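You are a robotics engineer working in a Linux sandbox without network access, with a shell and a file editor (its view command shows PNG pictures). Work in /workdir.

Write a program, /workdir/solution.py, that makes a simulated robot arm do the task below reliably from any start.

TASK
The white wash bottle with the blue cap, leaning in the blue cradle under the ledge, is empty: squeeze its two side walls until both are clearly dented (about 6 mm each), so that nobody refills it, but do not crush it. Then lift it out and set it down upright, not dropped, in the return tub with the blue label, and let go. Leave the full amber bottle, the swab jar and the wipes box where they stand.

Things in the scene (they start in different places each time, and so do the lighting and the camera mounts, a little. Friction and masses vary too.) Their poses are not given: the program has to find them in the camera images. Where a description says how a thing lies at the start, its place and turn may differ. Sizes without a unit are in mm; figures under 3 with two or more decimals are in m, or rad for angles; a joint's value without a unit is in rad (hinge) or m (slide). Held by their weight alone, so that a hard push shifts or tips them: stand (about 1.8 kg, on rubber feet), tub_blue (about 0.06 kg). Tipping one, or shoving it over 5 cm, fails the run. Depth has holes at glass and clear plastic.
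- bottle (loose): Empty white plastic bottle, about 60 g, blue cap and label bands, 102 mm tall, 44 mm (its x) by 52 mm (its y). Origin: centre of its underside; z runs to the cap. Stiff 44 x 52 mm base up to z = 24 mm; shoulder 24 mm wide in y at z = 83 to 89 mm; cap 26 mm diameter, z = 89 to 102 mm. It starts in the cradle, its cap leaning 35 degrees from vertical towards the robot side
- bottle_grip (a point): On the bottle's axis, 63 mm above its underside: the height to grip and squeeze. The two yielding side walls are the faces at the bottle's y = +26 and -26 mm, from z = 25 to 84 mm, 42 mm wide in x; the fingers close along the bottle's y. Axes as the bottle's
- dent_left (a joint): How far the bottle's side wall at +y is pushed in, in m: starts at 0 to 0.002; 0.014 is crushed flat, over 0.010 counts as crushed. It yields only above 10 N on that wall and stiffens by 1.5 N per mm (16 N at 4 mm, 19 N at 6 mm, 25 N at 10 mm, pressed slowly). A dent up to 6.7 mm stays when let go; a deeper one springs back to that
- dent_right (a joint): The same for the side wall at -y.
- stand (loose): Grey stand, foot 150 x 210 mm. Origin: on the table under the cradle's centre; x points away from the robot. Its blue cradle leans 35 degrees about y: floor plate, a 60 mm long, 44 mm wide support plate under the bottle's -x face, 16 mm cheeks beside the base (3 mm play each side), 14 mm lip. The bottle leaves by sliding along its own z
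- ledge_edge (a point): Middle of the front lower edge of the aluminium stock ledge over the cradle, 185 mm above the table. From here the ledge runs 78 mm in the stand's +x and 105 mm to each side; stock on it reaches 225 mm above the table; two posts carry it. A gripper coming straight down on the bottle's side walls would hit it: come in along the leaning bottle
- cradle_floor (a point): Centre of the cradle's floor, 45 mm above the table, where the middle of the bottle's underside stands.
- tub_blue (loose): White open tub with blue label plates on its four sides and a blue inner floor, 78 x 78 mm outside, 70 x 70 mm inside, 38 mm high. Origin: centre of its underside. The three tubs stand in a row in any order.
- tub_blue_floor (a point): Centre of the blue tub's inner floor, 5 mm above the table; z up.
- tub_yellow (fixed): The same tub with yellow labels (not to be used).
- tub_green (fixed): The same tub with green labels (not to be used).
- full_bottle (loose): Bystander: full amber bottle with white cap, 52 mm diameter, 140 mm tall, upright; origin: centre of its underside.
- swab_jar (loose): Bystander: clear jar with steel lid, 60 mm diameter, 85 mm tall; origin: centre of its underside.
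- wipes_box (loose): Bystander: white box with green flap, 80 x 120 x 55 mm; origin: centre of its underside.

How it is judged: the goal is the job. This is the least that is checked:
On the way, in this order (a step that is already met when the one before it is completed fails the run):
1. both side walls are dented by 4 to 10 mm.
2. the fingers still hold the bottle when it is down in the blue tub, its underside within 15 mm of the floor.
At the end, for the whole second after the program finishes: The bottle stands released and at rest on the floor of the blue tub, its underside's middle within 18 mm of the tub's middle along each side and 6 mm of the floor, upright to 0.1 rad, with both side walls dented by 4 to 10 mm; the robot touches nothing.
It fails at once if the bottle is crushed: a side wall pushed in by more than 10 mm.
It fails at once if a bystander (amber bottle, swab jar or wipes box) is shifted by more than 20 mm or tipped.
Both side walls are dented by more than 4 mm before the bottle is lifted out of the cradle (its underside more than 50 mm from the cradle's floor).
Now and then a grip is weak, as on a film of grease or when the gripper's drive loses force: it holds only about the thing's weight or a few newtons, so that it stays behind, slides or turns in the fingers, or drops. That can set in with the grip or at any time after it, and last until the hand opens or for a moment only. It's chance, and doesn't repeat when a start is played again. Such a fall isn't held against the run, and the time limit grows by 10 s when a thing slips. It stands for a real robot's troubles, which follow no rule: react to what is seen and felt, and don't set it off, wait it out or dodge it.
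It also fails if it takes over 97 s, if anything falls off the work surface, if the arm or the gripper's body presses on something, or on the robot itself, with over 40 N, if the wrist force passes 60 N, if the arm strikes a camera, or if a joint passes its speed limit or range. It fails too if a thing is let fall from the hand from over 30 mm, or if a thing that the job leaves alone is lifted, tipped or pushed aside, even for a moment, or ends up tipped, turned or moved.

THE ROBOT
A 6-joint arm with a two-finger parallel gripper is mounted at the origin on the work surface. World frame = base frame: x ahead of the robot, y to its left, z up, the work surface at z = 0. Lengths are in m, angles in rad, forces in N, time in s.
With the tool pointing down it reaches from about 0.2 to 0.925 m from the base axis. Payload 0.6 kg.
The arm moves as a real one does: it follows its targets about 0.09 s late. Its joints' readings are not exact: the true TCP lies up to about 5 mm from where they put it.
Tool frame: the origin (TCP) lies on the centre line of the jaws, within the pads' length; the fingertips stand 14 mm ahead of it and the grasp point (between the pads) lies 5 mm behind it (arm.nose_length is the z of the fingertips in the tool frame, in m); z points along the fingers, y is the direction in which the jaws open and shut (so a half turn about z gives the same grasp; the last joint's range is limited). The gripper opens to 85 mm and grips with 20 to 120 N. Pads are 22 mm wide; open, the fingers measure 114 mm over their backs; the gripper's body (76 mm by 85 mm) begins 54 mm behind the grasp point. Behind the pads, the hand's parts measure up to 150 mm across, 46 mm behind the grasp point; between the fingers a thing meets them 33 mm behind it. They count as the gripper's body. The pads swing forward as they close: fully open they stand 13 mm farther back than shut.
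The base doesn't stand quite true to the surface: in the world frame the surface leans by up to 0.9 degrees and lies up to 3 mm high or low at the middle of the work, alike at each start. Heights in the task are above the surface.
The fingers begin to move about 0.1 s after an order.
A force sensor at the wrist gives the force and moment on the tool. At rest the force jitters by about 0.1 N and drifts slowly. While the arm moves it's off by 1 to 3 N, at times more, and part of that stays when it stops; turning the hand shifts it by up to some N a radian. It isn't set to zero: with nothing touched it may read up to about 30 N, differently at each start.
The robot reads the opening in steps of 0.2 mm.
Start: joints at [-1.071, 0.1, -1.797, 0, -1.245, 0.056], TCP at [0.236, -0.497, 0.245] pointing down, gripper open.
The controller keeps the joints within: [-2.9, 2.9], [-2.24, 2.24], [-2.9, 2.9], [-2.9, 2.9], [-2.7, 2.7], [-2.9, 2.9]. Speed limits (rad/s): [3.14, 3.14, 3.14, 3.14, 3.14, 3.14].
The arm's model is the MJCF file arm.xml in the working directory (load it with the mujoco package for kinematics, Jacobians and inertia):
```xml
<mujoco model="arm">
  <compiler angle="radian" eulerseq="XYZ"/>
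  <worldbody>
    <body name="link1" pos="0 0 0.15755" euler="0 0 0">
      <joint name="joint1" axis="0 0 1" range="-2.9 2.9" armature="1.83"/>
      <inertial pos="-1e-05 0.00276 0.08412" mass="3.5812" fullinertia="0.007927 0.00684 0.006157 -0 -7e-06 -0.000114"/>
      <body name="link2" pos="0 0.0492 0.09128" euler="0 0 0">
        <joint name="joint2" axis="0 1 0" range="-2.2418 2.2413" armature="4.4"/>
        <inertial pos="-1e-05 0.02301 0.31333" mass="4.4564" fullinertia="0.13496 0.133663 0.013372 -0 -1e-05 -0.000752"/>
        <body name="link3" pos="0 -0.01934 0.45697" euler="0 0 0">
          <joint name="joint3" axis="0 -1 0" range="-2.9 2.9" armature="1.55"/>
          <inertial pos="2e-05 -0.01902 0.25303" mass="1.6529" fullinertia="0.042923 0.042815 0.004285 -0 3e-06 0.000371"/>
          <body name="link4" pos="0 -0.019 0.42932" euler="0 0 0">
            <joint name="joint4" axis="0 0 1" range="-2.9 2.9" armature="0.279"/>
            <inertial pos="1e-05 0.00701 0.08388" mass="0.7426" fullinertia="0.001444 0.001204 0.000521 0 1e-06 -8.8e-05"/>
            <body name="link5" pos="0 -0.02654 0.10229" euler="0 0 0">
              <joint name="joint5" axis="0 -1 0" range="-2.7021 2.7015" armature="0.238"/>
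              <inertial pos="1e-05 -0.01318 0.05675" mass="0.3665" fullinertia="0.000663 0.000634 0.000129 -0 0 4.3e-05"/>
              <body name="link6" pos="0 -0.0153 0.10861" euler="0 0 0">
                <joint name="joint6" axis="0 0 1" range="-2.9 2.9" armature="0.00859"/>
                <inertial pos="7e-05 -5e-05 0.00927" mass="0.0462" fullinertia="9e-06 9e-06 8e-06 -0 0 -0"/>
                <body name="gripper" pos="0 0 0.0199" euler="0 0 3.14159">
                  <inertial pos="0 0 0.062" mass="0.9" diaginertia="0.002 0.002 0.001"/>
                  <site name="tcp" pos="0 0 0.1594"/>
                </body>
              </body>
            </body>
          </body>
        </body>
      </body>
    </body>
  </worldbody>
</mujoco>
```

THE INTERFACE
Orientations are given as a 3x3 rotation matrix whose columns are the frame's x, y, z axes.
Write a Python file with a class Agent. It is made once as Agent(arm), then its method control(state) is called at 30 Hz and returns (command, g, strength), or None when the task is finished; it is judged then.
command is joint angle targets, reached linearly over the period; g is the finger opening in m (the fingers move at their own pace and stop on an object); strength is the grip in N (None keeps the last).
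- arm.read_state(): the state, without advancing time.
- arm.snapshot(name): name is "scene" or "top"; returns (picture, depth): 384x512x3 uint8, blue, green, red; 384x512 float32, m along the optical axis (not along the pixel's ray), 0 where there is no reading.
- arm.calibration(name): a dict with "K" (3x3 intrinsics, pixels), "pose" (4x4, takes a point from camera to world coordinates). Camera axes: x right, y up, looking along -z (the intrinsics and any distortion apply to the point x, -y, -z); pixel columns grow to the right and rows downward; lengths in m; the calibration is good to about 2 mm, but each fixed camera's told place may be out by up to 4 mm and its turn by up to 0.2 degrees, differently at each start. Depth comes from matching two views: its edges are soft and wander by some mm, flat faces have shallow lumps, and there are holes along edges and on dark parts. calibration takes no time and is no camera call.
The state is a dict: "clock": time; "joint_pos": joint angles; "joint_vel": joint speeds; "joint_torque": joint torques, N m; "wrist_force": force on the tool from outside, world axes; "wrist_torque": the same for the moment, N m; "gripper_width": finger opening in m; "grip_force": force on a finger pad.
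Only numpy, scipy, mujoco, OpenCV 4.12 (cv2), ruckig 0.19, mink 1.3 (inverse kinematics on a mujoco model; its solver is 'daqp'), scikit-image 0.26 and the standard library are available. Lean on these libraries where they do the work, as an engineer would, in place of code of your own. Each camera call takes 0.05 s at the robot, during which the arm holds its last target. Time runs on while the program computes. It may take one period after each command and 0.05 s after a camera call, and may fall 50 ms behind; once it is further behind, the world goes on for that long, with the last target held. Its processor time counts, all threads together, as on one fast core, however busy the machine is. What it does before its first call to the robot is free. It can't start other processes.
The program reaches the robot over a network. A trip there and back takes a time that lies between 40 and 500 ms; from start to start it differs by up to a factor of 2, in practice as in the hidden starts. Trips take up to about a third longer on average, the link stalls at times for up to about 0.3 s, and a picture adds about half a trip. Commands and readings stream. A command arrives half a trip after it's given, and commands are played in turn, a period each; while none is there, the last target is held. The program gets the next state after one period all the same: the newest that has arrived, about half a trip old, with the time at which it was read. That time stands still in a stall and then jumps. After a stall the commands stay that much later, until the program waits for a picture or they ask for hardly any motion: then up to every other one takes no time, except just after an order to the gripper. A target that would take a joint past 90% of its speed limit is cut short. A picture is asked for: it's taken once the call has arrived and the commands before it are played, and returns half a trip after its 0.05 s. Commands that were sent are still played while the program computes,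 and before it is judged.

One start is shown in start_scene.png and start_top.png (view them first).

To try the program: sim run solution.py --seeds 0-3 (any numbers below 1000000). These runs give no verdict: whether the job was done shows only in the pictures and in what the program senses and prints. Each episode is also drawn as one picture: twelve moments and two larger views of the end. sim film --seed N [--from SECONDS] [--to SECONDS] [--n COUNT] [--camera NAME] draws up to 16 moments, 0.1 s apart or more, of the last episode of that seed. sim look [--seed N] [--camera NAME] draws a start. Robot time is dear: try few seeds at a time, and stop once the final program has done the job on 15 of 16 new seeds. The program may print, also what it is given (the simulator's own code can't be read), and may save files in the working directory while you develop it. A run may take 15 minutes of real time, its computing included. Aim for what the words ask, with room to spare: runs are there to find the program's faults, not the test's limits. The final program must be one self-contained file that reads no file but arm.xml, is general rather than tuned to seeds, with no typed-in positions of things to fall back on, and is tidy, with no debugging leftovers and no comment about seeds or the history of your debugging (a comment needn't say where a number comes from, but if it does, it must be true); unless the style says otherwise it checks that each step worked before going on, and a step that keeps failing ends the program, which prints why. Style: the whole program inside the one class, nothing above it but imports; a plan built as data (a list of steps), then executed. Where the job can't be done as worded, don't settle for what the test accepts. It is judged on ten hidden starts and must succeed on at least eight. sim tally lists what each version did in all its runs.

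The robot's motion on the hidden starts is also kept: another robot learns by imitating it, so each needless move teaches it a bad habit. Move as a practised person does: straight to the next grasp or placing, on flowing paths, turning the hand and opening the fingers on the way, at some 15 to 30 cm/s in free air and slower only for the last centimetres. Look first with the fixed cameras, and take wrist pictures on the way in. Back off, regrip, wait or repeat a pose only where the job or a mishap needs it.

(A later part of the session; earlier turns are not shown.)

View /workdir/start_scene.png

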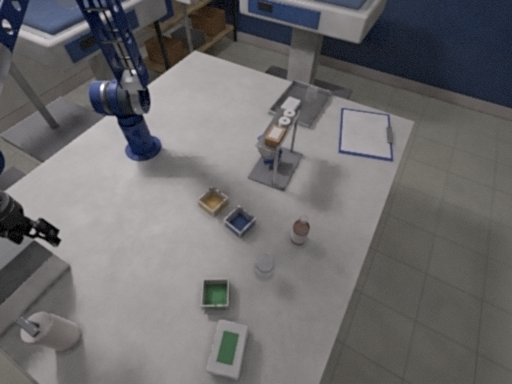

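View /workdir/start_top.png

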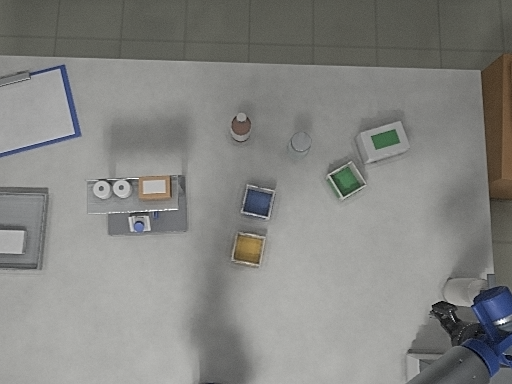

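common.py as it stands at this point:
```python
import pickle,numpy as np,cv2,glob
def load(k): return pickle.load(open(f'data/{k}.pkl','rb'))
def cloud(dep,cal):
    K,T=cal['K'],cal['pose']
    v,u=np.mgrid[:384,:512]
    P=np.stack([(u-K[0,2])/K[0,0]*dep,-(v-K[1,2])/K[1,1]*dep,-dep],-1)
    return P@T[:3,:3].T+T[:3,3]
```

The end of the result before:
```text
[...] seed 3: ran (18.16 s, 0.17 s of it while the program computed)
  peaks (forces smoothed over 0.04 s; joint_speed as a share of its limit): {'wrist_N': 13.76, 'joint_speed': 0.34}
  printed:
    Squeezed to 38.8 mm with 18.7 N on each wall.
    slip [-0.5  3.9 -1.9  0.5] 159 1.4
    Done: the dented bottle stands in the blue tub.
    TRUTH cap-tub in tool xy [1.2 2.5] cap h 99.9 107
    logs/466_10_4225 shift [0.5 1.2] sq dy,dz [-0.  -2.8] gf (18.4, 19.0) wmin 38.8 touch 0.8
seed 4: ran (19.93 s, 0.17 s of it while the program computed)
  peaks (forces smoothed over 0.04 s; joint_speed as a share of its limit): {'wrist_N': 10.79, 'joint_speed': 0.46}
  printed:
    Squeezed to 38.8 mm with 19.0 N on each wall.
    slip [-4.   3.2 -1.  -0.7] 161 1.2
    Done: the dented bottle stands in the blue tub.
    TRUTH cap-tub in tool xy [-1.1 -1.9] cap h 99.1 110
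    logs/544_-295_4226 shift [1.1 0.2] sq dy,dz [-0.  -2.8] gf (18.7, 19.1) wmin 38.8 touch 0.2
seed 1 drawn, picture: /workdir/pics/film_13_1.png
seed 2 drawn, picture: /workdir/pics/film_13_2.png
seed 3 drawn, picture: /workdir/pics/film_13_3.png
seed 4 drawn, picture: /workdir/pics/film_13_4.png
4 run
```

```bash
cd /workdir; cat > f_drop.py <<'E'
    def hook(s):
        if s.step_name=='carry' and not hasattr(s,'did'):
            s.n=getattr(s,'n',0)+1
            if not hasattr(s,'when'): s.when=WHEN[int(abs(s.tub[1,3])*1e4)%len(WHEN)];print('drop tick',s.when)
            if s.n==s.when: s.opening=.05
            if s.n==s.when+7: s.opening=s.SQUEEZED;s.did=1
    def find_fallen_bottle(s,t,sc):
        s.fits=[]
        try: b=super().find_fallen_bottle(t,sc)
        finally: print('fits',[(round(a*1e4,1),round(c*1e4,1),p[2,:3].round(2).tolist()) for a,c,p in sorted(s.fits,key=lambda f:f[0])[:5]])
        print('fallen',b[:3].round(3).tolist());s.notes.append(('fallen',len(s.pics)-2,b));return b
E
(cat solution.py devtail.py truth.py f_drop.py; echo 'WHEN=[34,42,50]') > dev.py; sim run dev.py --seeds 10-12
```

```text
seed 10: ran (39.61 s, 0.71 s of it while the program computed)
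  peaks (forces smoothed over 0.04 s; joint_speed as a share of its limit): {'wrist_N': 32.95, 'joint_speed': 0.48}
  printed:
    Squeezed to 38.8 mm with 18.8 N on each wall.
    drop tick 34
    9.6 s: carry failed: the bottle slipped out of the fingers.
    fits [(np.float64(12.5), np.float64(15.1), [-0.01, 0.99, -0.11]), (np.float64(12.6), np.float64(15.1), [-0.08, 0.99, -0.11]), (np.float64(16.8), np.float64(19.3), [0.99, 0.07, -0.15]), (np.float64(16.8), np.float64(19.3), [0.99, 0.05, -0.15]), (np.float64(26.3), np.float64(23.4), [-0.98, -0.06, 0.18])]
    fallen [[0.841, 0.07, 0.536, 0.483], [0.541, -0.083, -0.837, -0.015], [-0.014, 0.994, -0.108, 0.025]]
    13.7 s: reach failed: the hand met something on its way in.
    fits [(np.float64(37.4), np.float64(39.0), [-0.02, 1.0, -0.08]), (np.float64(37.9), np.float64(39.1), [-0.02, 1.0, -0.08]), (np.float64(42.0), np.float64(43.0), [0.98, 0.16, -0.13]), (np.float64(42.0), np.float64(43.0), [0.98, 0.17, -0.13]), (np.float64(53.4), np.float64(50.4), [-0.98, 0.0, 0.19])]
    fallen [[0.902, 0.058, 0.428, 0.489], [0.431, -0.065, -0.9, -0.016], [-0.025, 0.996, -0.084, 0.024]]
    slip [-11.3   1.5  -1.6  -2.1] 256 1.4
    25.2 s: lower failed: the bottle met something 44 mm above the floor.
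    slip [-11.6   4.7   0.8  -1.2] 266 1.7
    The bottle has turned 0.01 rad and slid 12 mm in the fingers.
    Done: the dented bottle stands in the blue tub.
    TRUTH cap-tub in tool xy [-2.   0.3] cap h 99.6 121
    logs/530_-171_4269 shift [3.2 1.1] sq dy,dz [194.6  56.4] gf (0.0, 21.0) wmin 38.5 touch -1.5
seed 11: ran (34.26 s, 0.42 s of it while the program computed)
  peaks (forces smoothed over 0.04 s; joint_speed as a share of its limit): {'wrist_N': 8.02, 'joint_speed': 0.47}
  printed:
    Squeezed to 39.0 mm with 19.1 N on each wall.
    drop tick 34
    9.8 s: carry failed: the bottle slipped out of the fingers.
    fits [(np.float64(7.7), np.float64(9.8), [-1.0, 0.01, 0.01]), (np.float64(7.7), np.float64(9.8), [1.0, -0.01, 0.01]), (np.float64(16.9), np.float64(14.8), [-1.0, 0.0, -0.01]), (np.float64(16.9), np.float64(14.8), [1.0, 0.0, -0.01]), (np.float64(22.1), np.float64(15.7), [0.15, -0.99, 0.06])]
    fallen [[-0.016, -0.388, -0.922, 0.4], [-0.003, -0.922, 0.388, 0.054], [-1.0, 0.009, 0.013, 0.017]]
    slip [10.  13.4 -0.2  0.6] 186 1.8
    The bottle has turned 0.00 rad and slid 17 mm in the fingers.
    Done: the dented bottle stands in the blue tub.
    TRUTH cap-tub in tool xy [ 2.9 -2.7] cap h 97.9 110
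    logs/553_-431_4262 shift [ 2.  -0.9] sq dy,dz [ 95.5 -40.6] gf (0.0, 19.1) wmin 38.5 touch -3.4
seed 12: ran (22.79 s, 0.97 s of it while the program computed)
  peaks (forces smoothed over 0.04 s; joint_speed as a share of its limit): {'wrist_N': 6.62, 'joint_speed': 0.45}
  printed:
    /workdir/dev.py:785: RuntimeWarning: Mean of empty slice.
      ray=top.raw[m].mean(0)-top.camera[:3,3];cap=top.points[m].mean(0)[:2]+ray[:2]/ray[2]*(.104-top.height[m].mean())
    numpy/_core/_methods.py:136: RuntimeWarning: invalid value encountered in divide
      ret = um.true_divide(
    numpy/_core/_methods.py:144: RuntimeWarning: invalid value encountered in scalar divide
      ret = ret.dtype.type(ret / rcount)
    Squeezed to 39.0 mm with 18.8 N on each wall.
    drop tick 34
    10.4 s: carry failed: the bottle slipped out of the fingers.
    fits [(np.float64(6.8), np.float64(7.7), [-0.03, 0.99, -0.11]), (np.float64(6.8), np.float64(7.7), [0.03, -0.99, -0.11]), (np.float64(11.4), np.float64(11.3), [-0.98, -0.08, -0.19]), (np.float64(11.4), np.float64(11.3), [-0.98, -0.07, -0.19]), (np.float64(15.9), np.float64(13.8), [0.98, 0.03, 0.19])]
    fallen [[-0.878, 0.027, 0.478, 0.421], [0.478, 0.112, 0.871, 0.122], [-0.03, 0.993, -0.112, 0.023]]
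    12.9 s: reach failed: there is no grasp from which the bottle can be delivered.
    fits [(np.float64(6.9), np.float64(9.1), [-0.0, 0.99, -0.11]), (np.float64(6.9), np.float64(9.1), [-0.0, -0.99, -0.11]), (np.float64(11.3), np.float64(12.5), [-0.98, -0.01, -0.18]), (np.float64(11.3), np.float64(12.5), [-0.98, -0.01, -0.18]), (np.float64(20.7), np.float64(17.1), [0.98, 0.09, 0.18])]
    fallen [[-0.862, 0.055, 0.504, 0.42], [0.507, 0.094, 0.857, 0.123], [-0.0, 0.994, -0.109, 0.025]]
    16.8 s: reach failed: there is no grasp from which the bottle can be delivered.
    fits [(np.float64(7.0), np.float64(8.9), [0.06, -0.99, -0.11]), (np.float64(7.0), np.float64(8.9), [-0.06, 0.99, -0.11]), (np.float64(10.8), np.float64(11.5), [-0.98, -0.05, -0.18]), (np.float64(10.8), np.float64(11.5), [-0.98, -0.06, -0.17]), (np.float64(18.8), np.float64(15.6), [0.98, -0.04, 0.2])]
    fallen [[0.859, -0.004, 0.513, 0.42], [-0.509, -0.125, 0.852, 0.124], [0.061, -0.992, -0.109, 0.024]]
    19.0 s: reach failed: there is no grasp from which the bottle can be delivered.
    Giving up: reach keeps failing.
    truth failed IndexError('list index out of range')
    logs/603_3_4257 shift [ 2.1 -3.5] sq dy,dz [-0.  -2.8] gf (0.0, 18.9) wmin 38.5 touch None
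seed 10 drawn, picture: /workdir/pics/film_16_10.png
seed 11 drawn, picture: /workdir/pics/film_16_11.png
seed 12 drawn, picture: /workdir/pics/film_16_12.png
3 run
```

```bash
cd /workdir; cat > pf.py <<'E'
from common import *
import sys
from itertools import product
def proj(X,cal):
    K,T=cal['K'],cal['pose'];c=(X-T[:3,3])@T[:3,:3]
    return np.stack([K[0,2]+K[0,0]*c[...,0]/-c[...,2],K[1,2]+K[1,1]*c[...,1]/c[...,2]],-1)
rows=[]
for name in sys.argv[1:]:
  L,pics,info=pickle.load(open(name,'rb'))
  for n in [n for n in info['notes'] if n[0]=='fallen'][:2]:
    b=n[2];o=[]
    for tag,cam,im,dep,cal,q in pics[n[1]:n[1]+2]:
        u,v=proj(b[:3,3]+.05*b[:3,2],cal).astype(int);r=50 if cam=='top' else 35;k=200/r
        I=cv2.getRectSubPix(im,(2*r+1,2*r+1),(float(u),float(v)));I=cv2.resize(I,(400,400),interpolation=2);J=I.copy()
        for z0,z1,hx,hy in((0,.024,.022,.026),(.024,.084,.022,.02),(.089,.102,.01,.01)):
            C=np.array(list(product((-hx,hx),(-hy,hy),(z0,z1))));U=((proj(C@b[:3,:3].T+b[:3,3]-np.r_[info['shift'][cam],0],cal)-[u,v])*k+200).astype(int)
            for i in range(8):
                for j in (1,2,4):
                    if i^j>i: cv2.line(J,tuple(map(int,U[i])),tuple(map(int,U[i^j])),(0,0,255),1)
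        o+=[I,J]
    rows.append(np.hstack(o))
cv2.imwrite('pics/z.png',np.vstack(rows))
E
python pf.py logs/530_-171* logs/553_-431* logs/603_3_*; sim film --seed 10 --from 11.5 --to 27 --n 16
```

View /workdir/pics/z.png

View /workdir/pics/film_16_10.png

```text
picture: /workdir/pics/part_1_10.png
```

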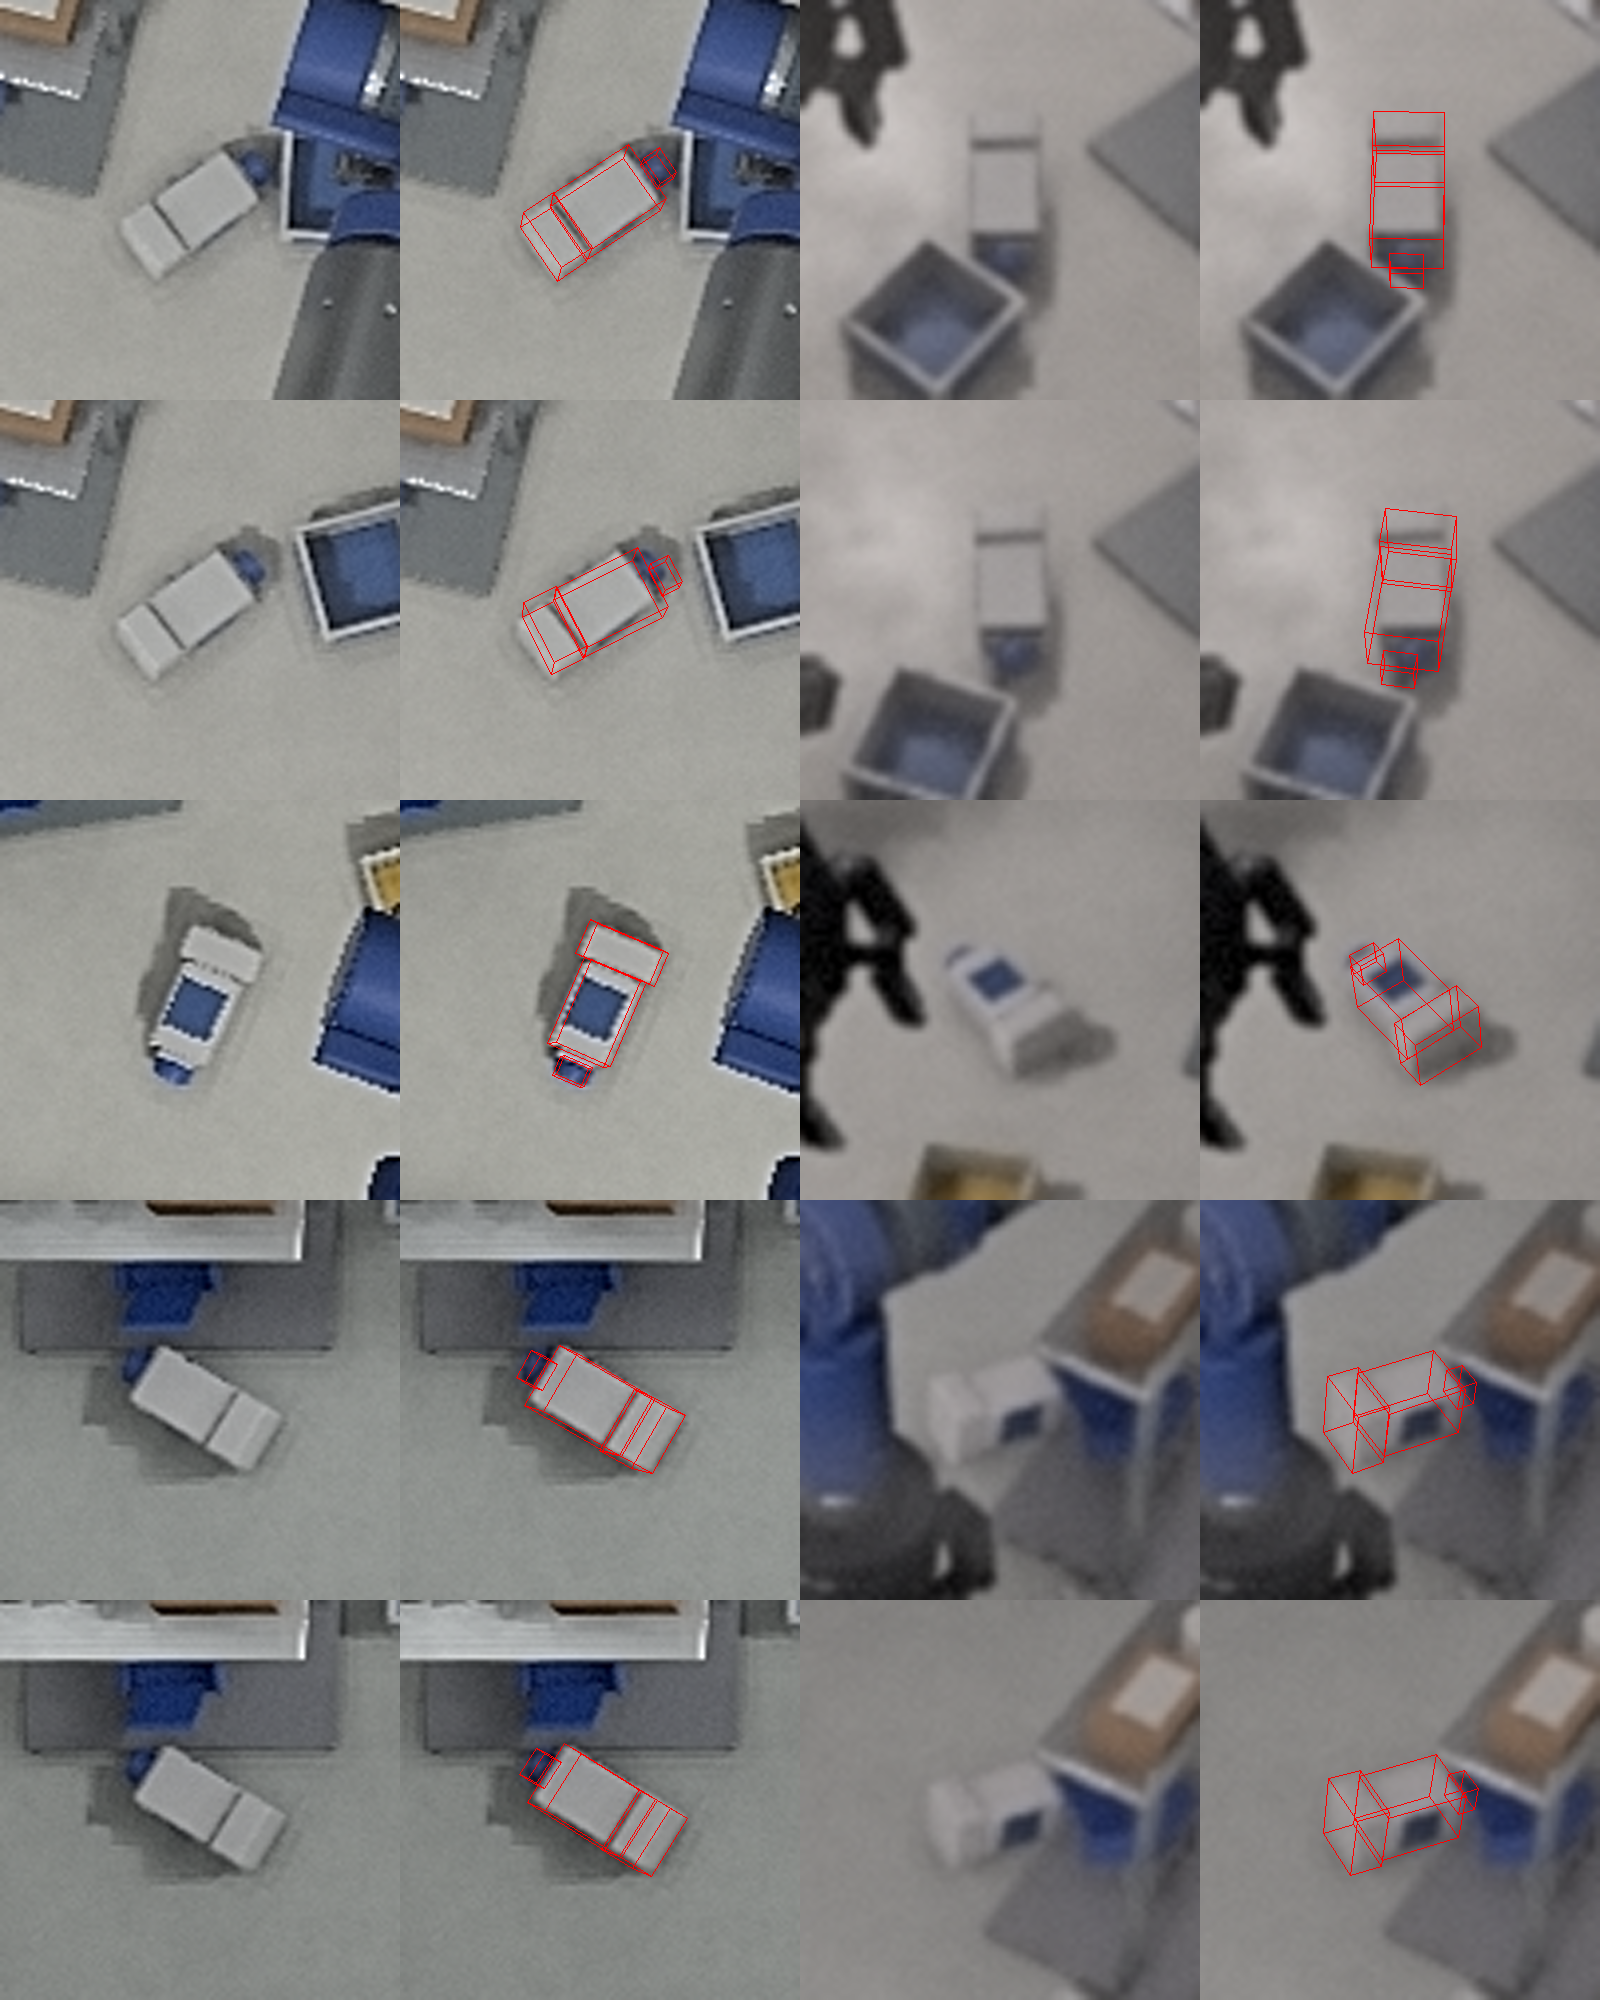

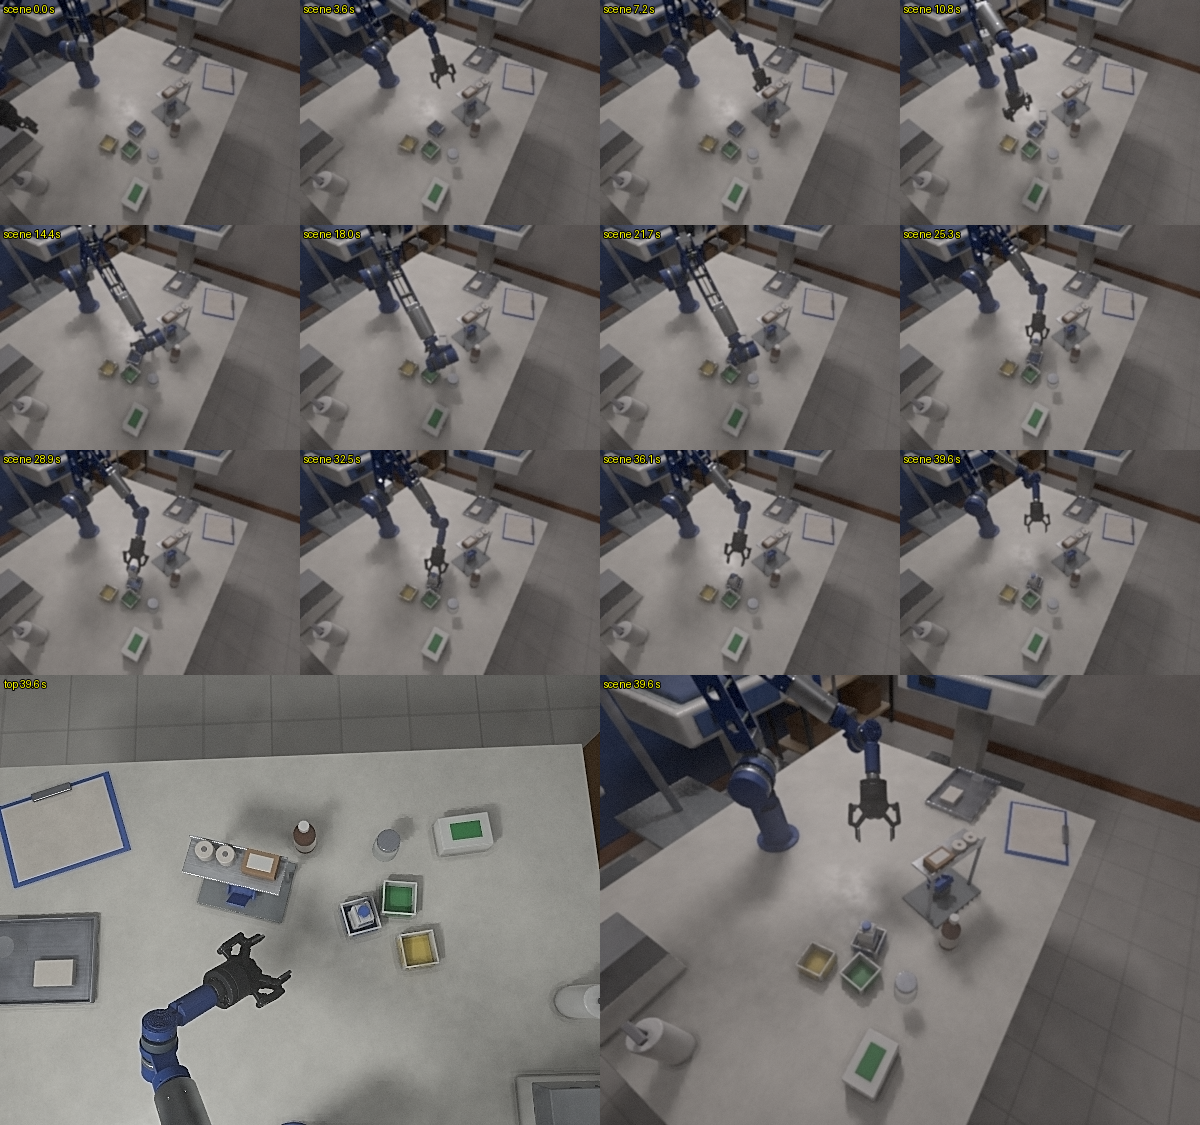

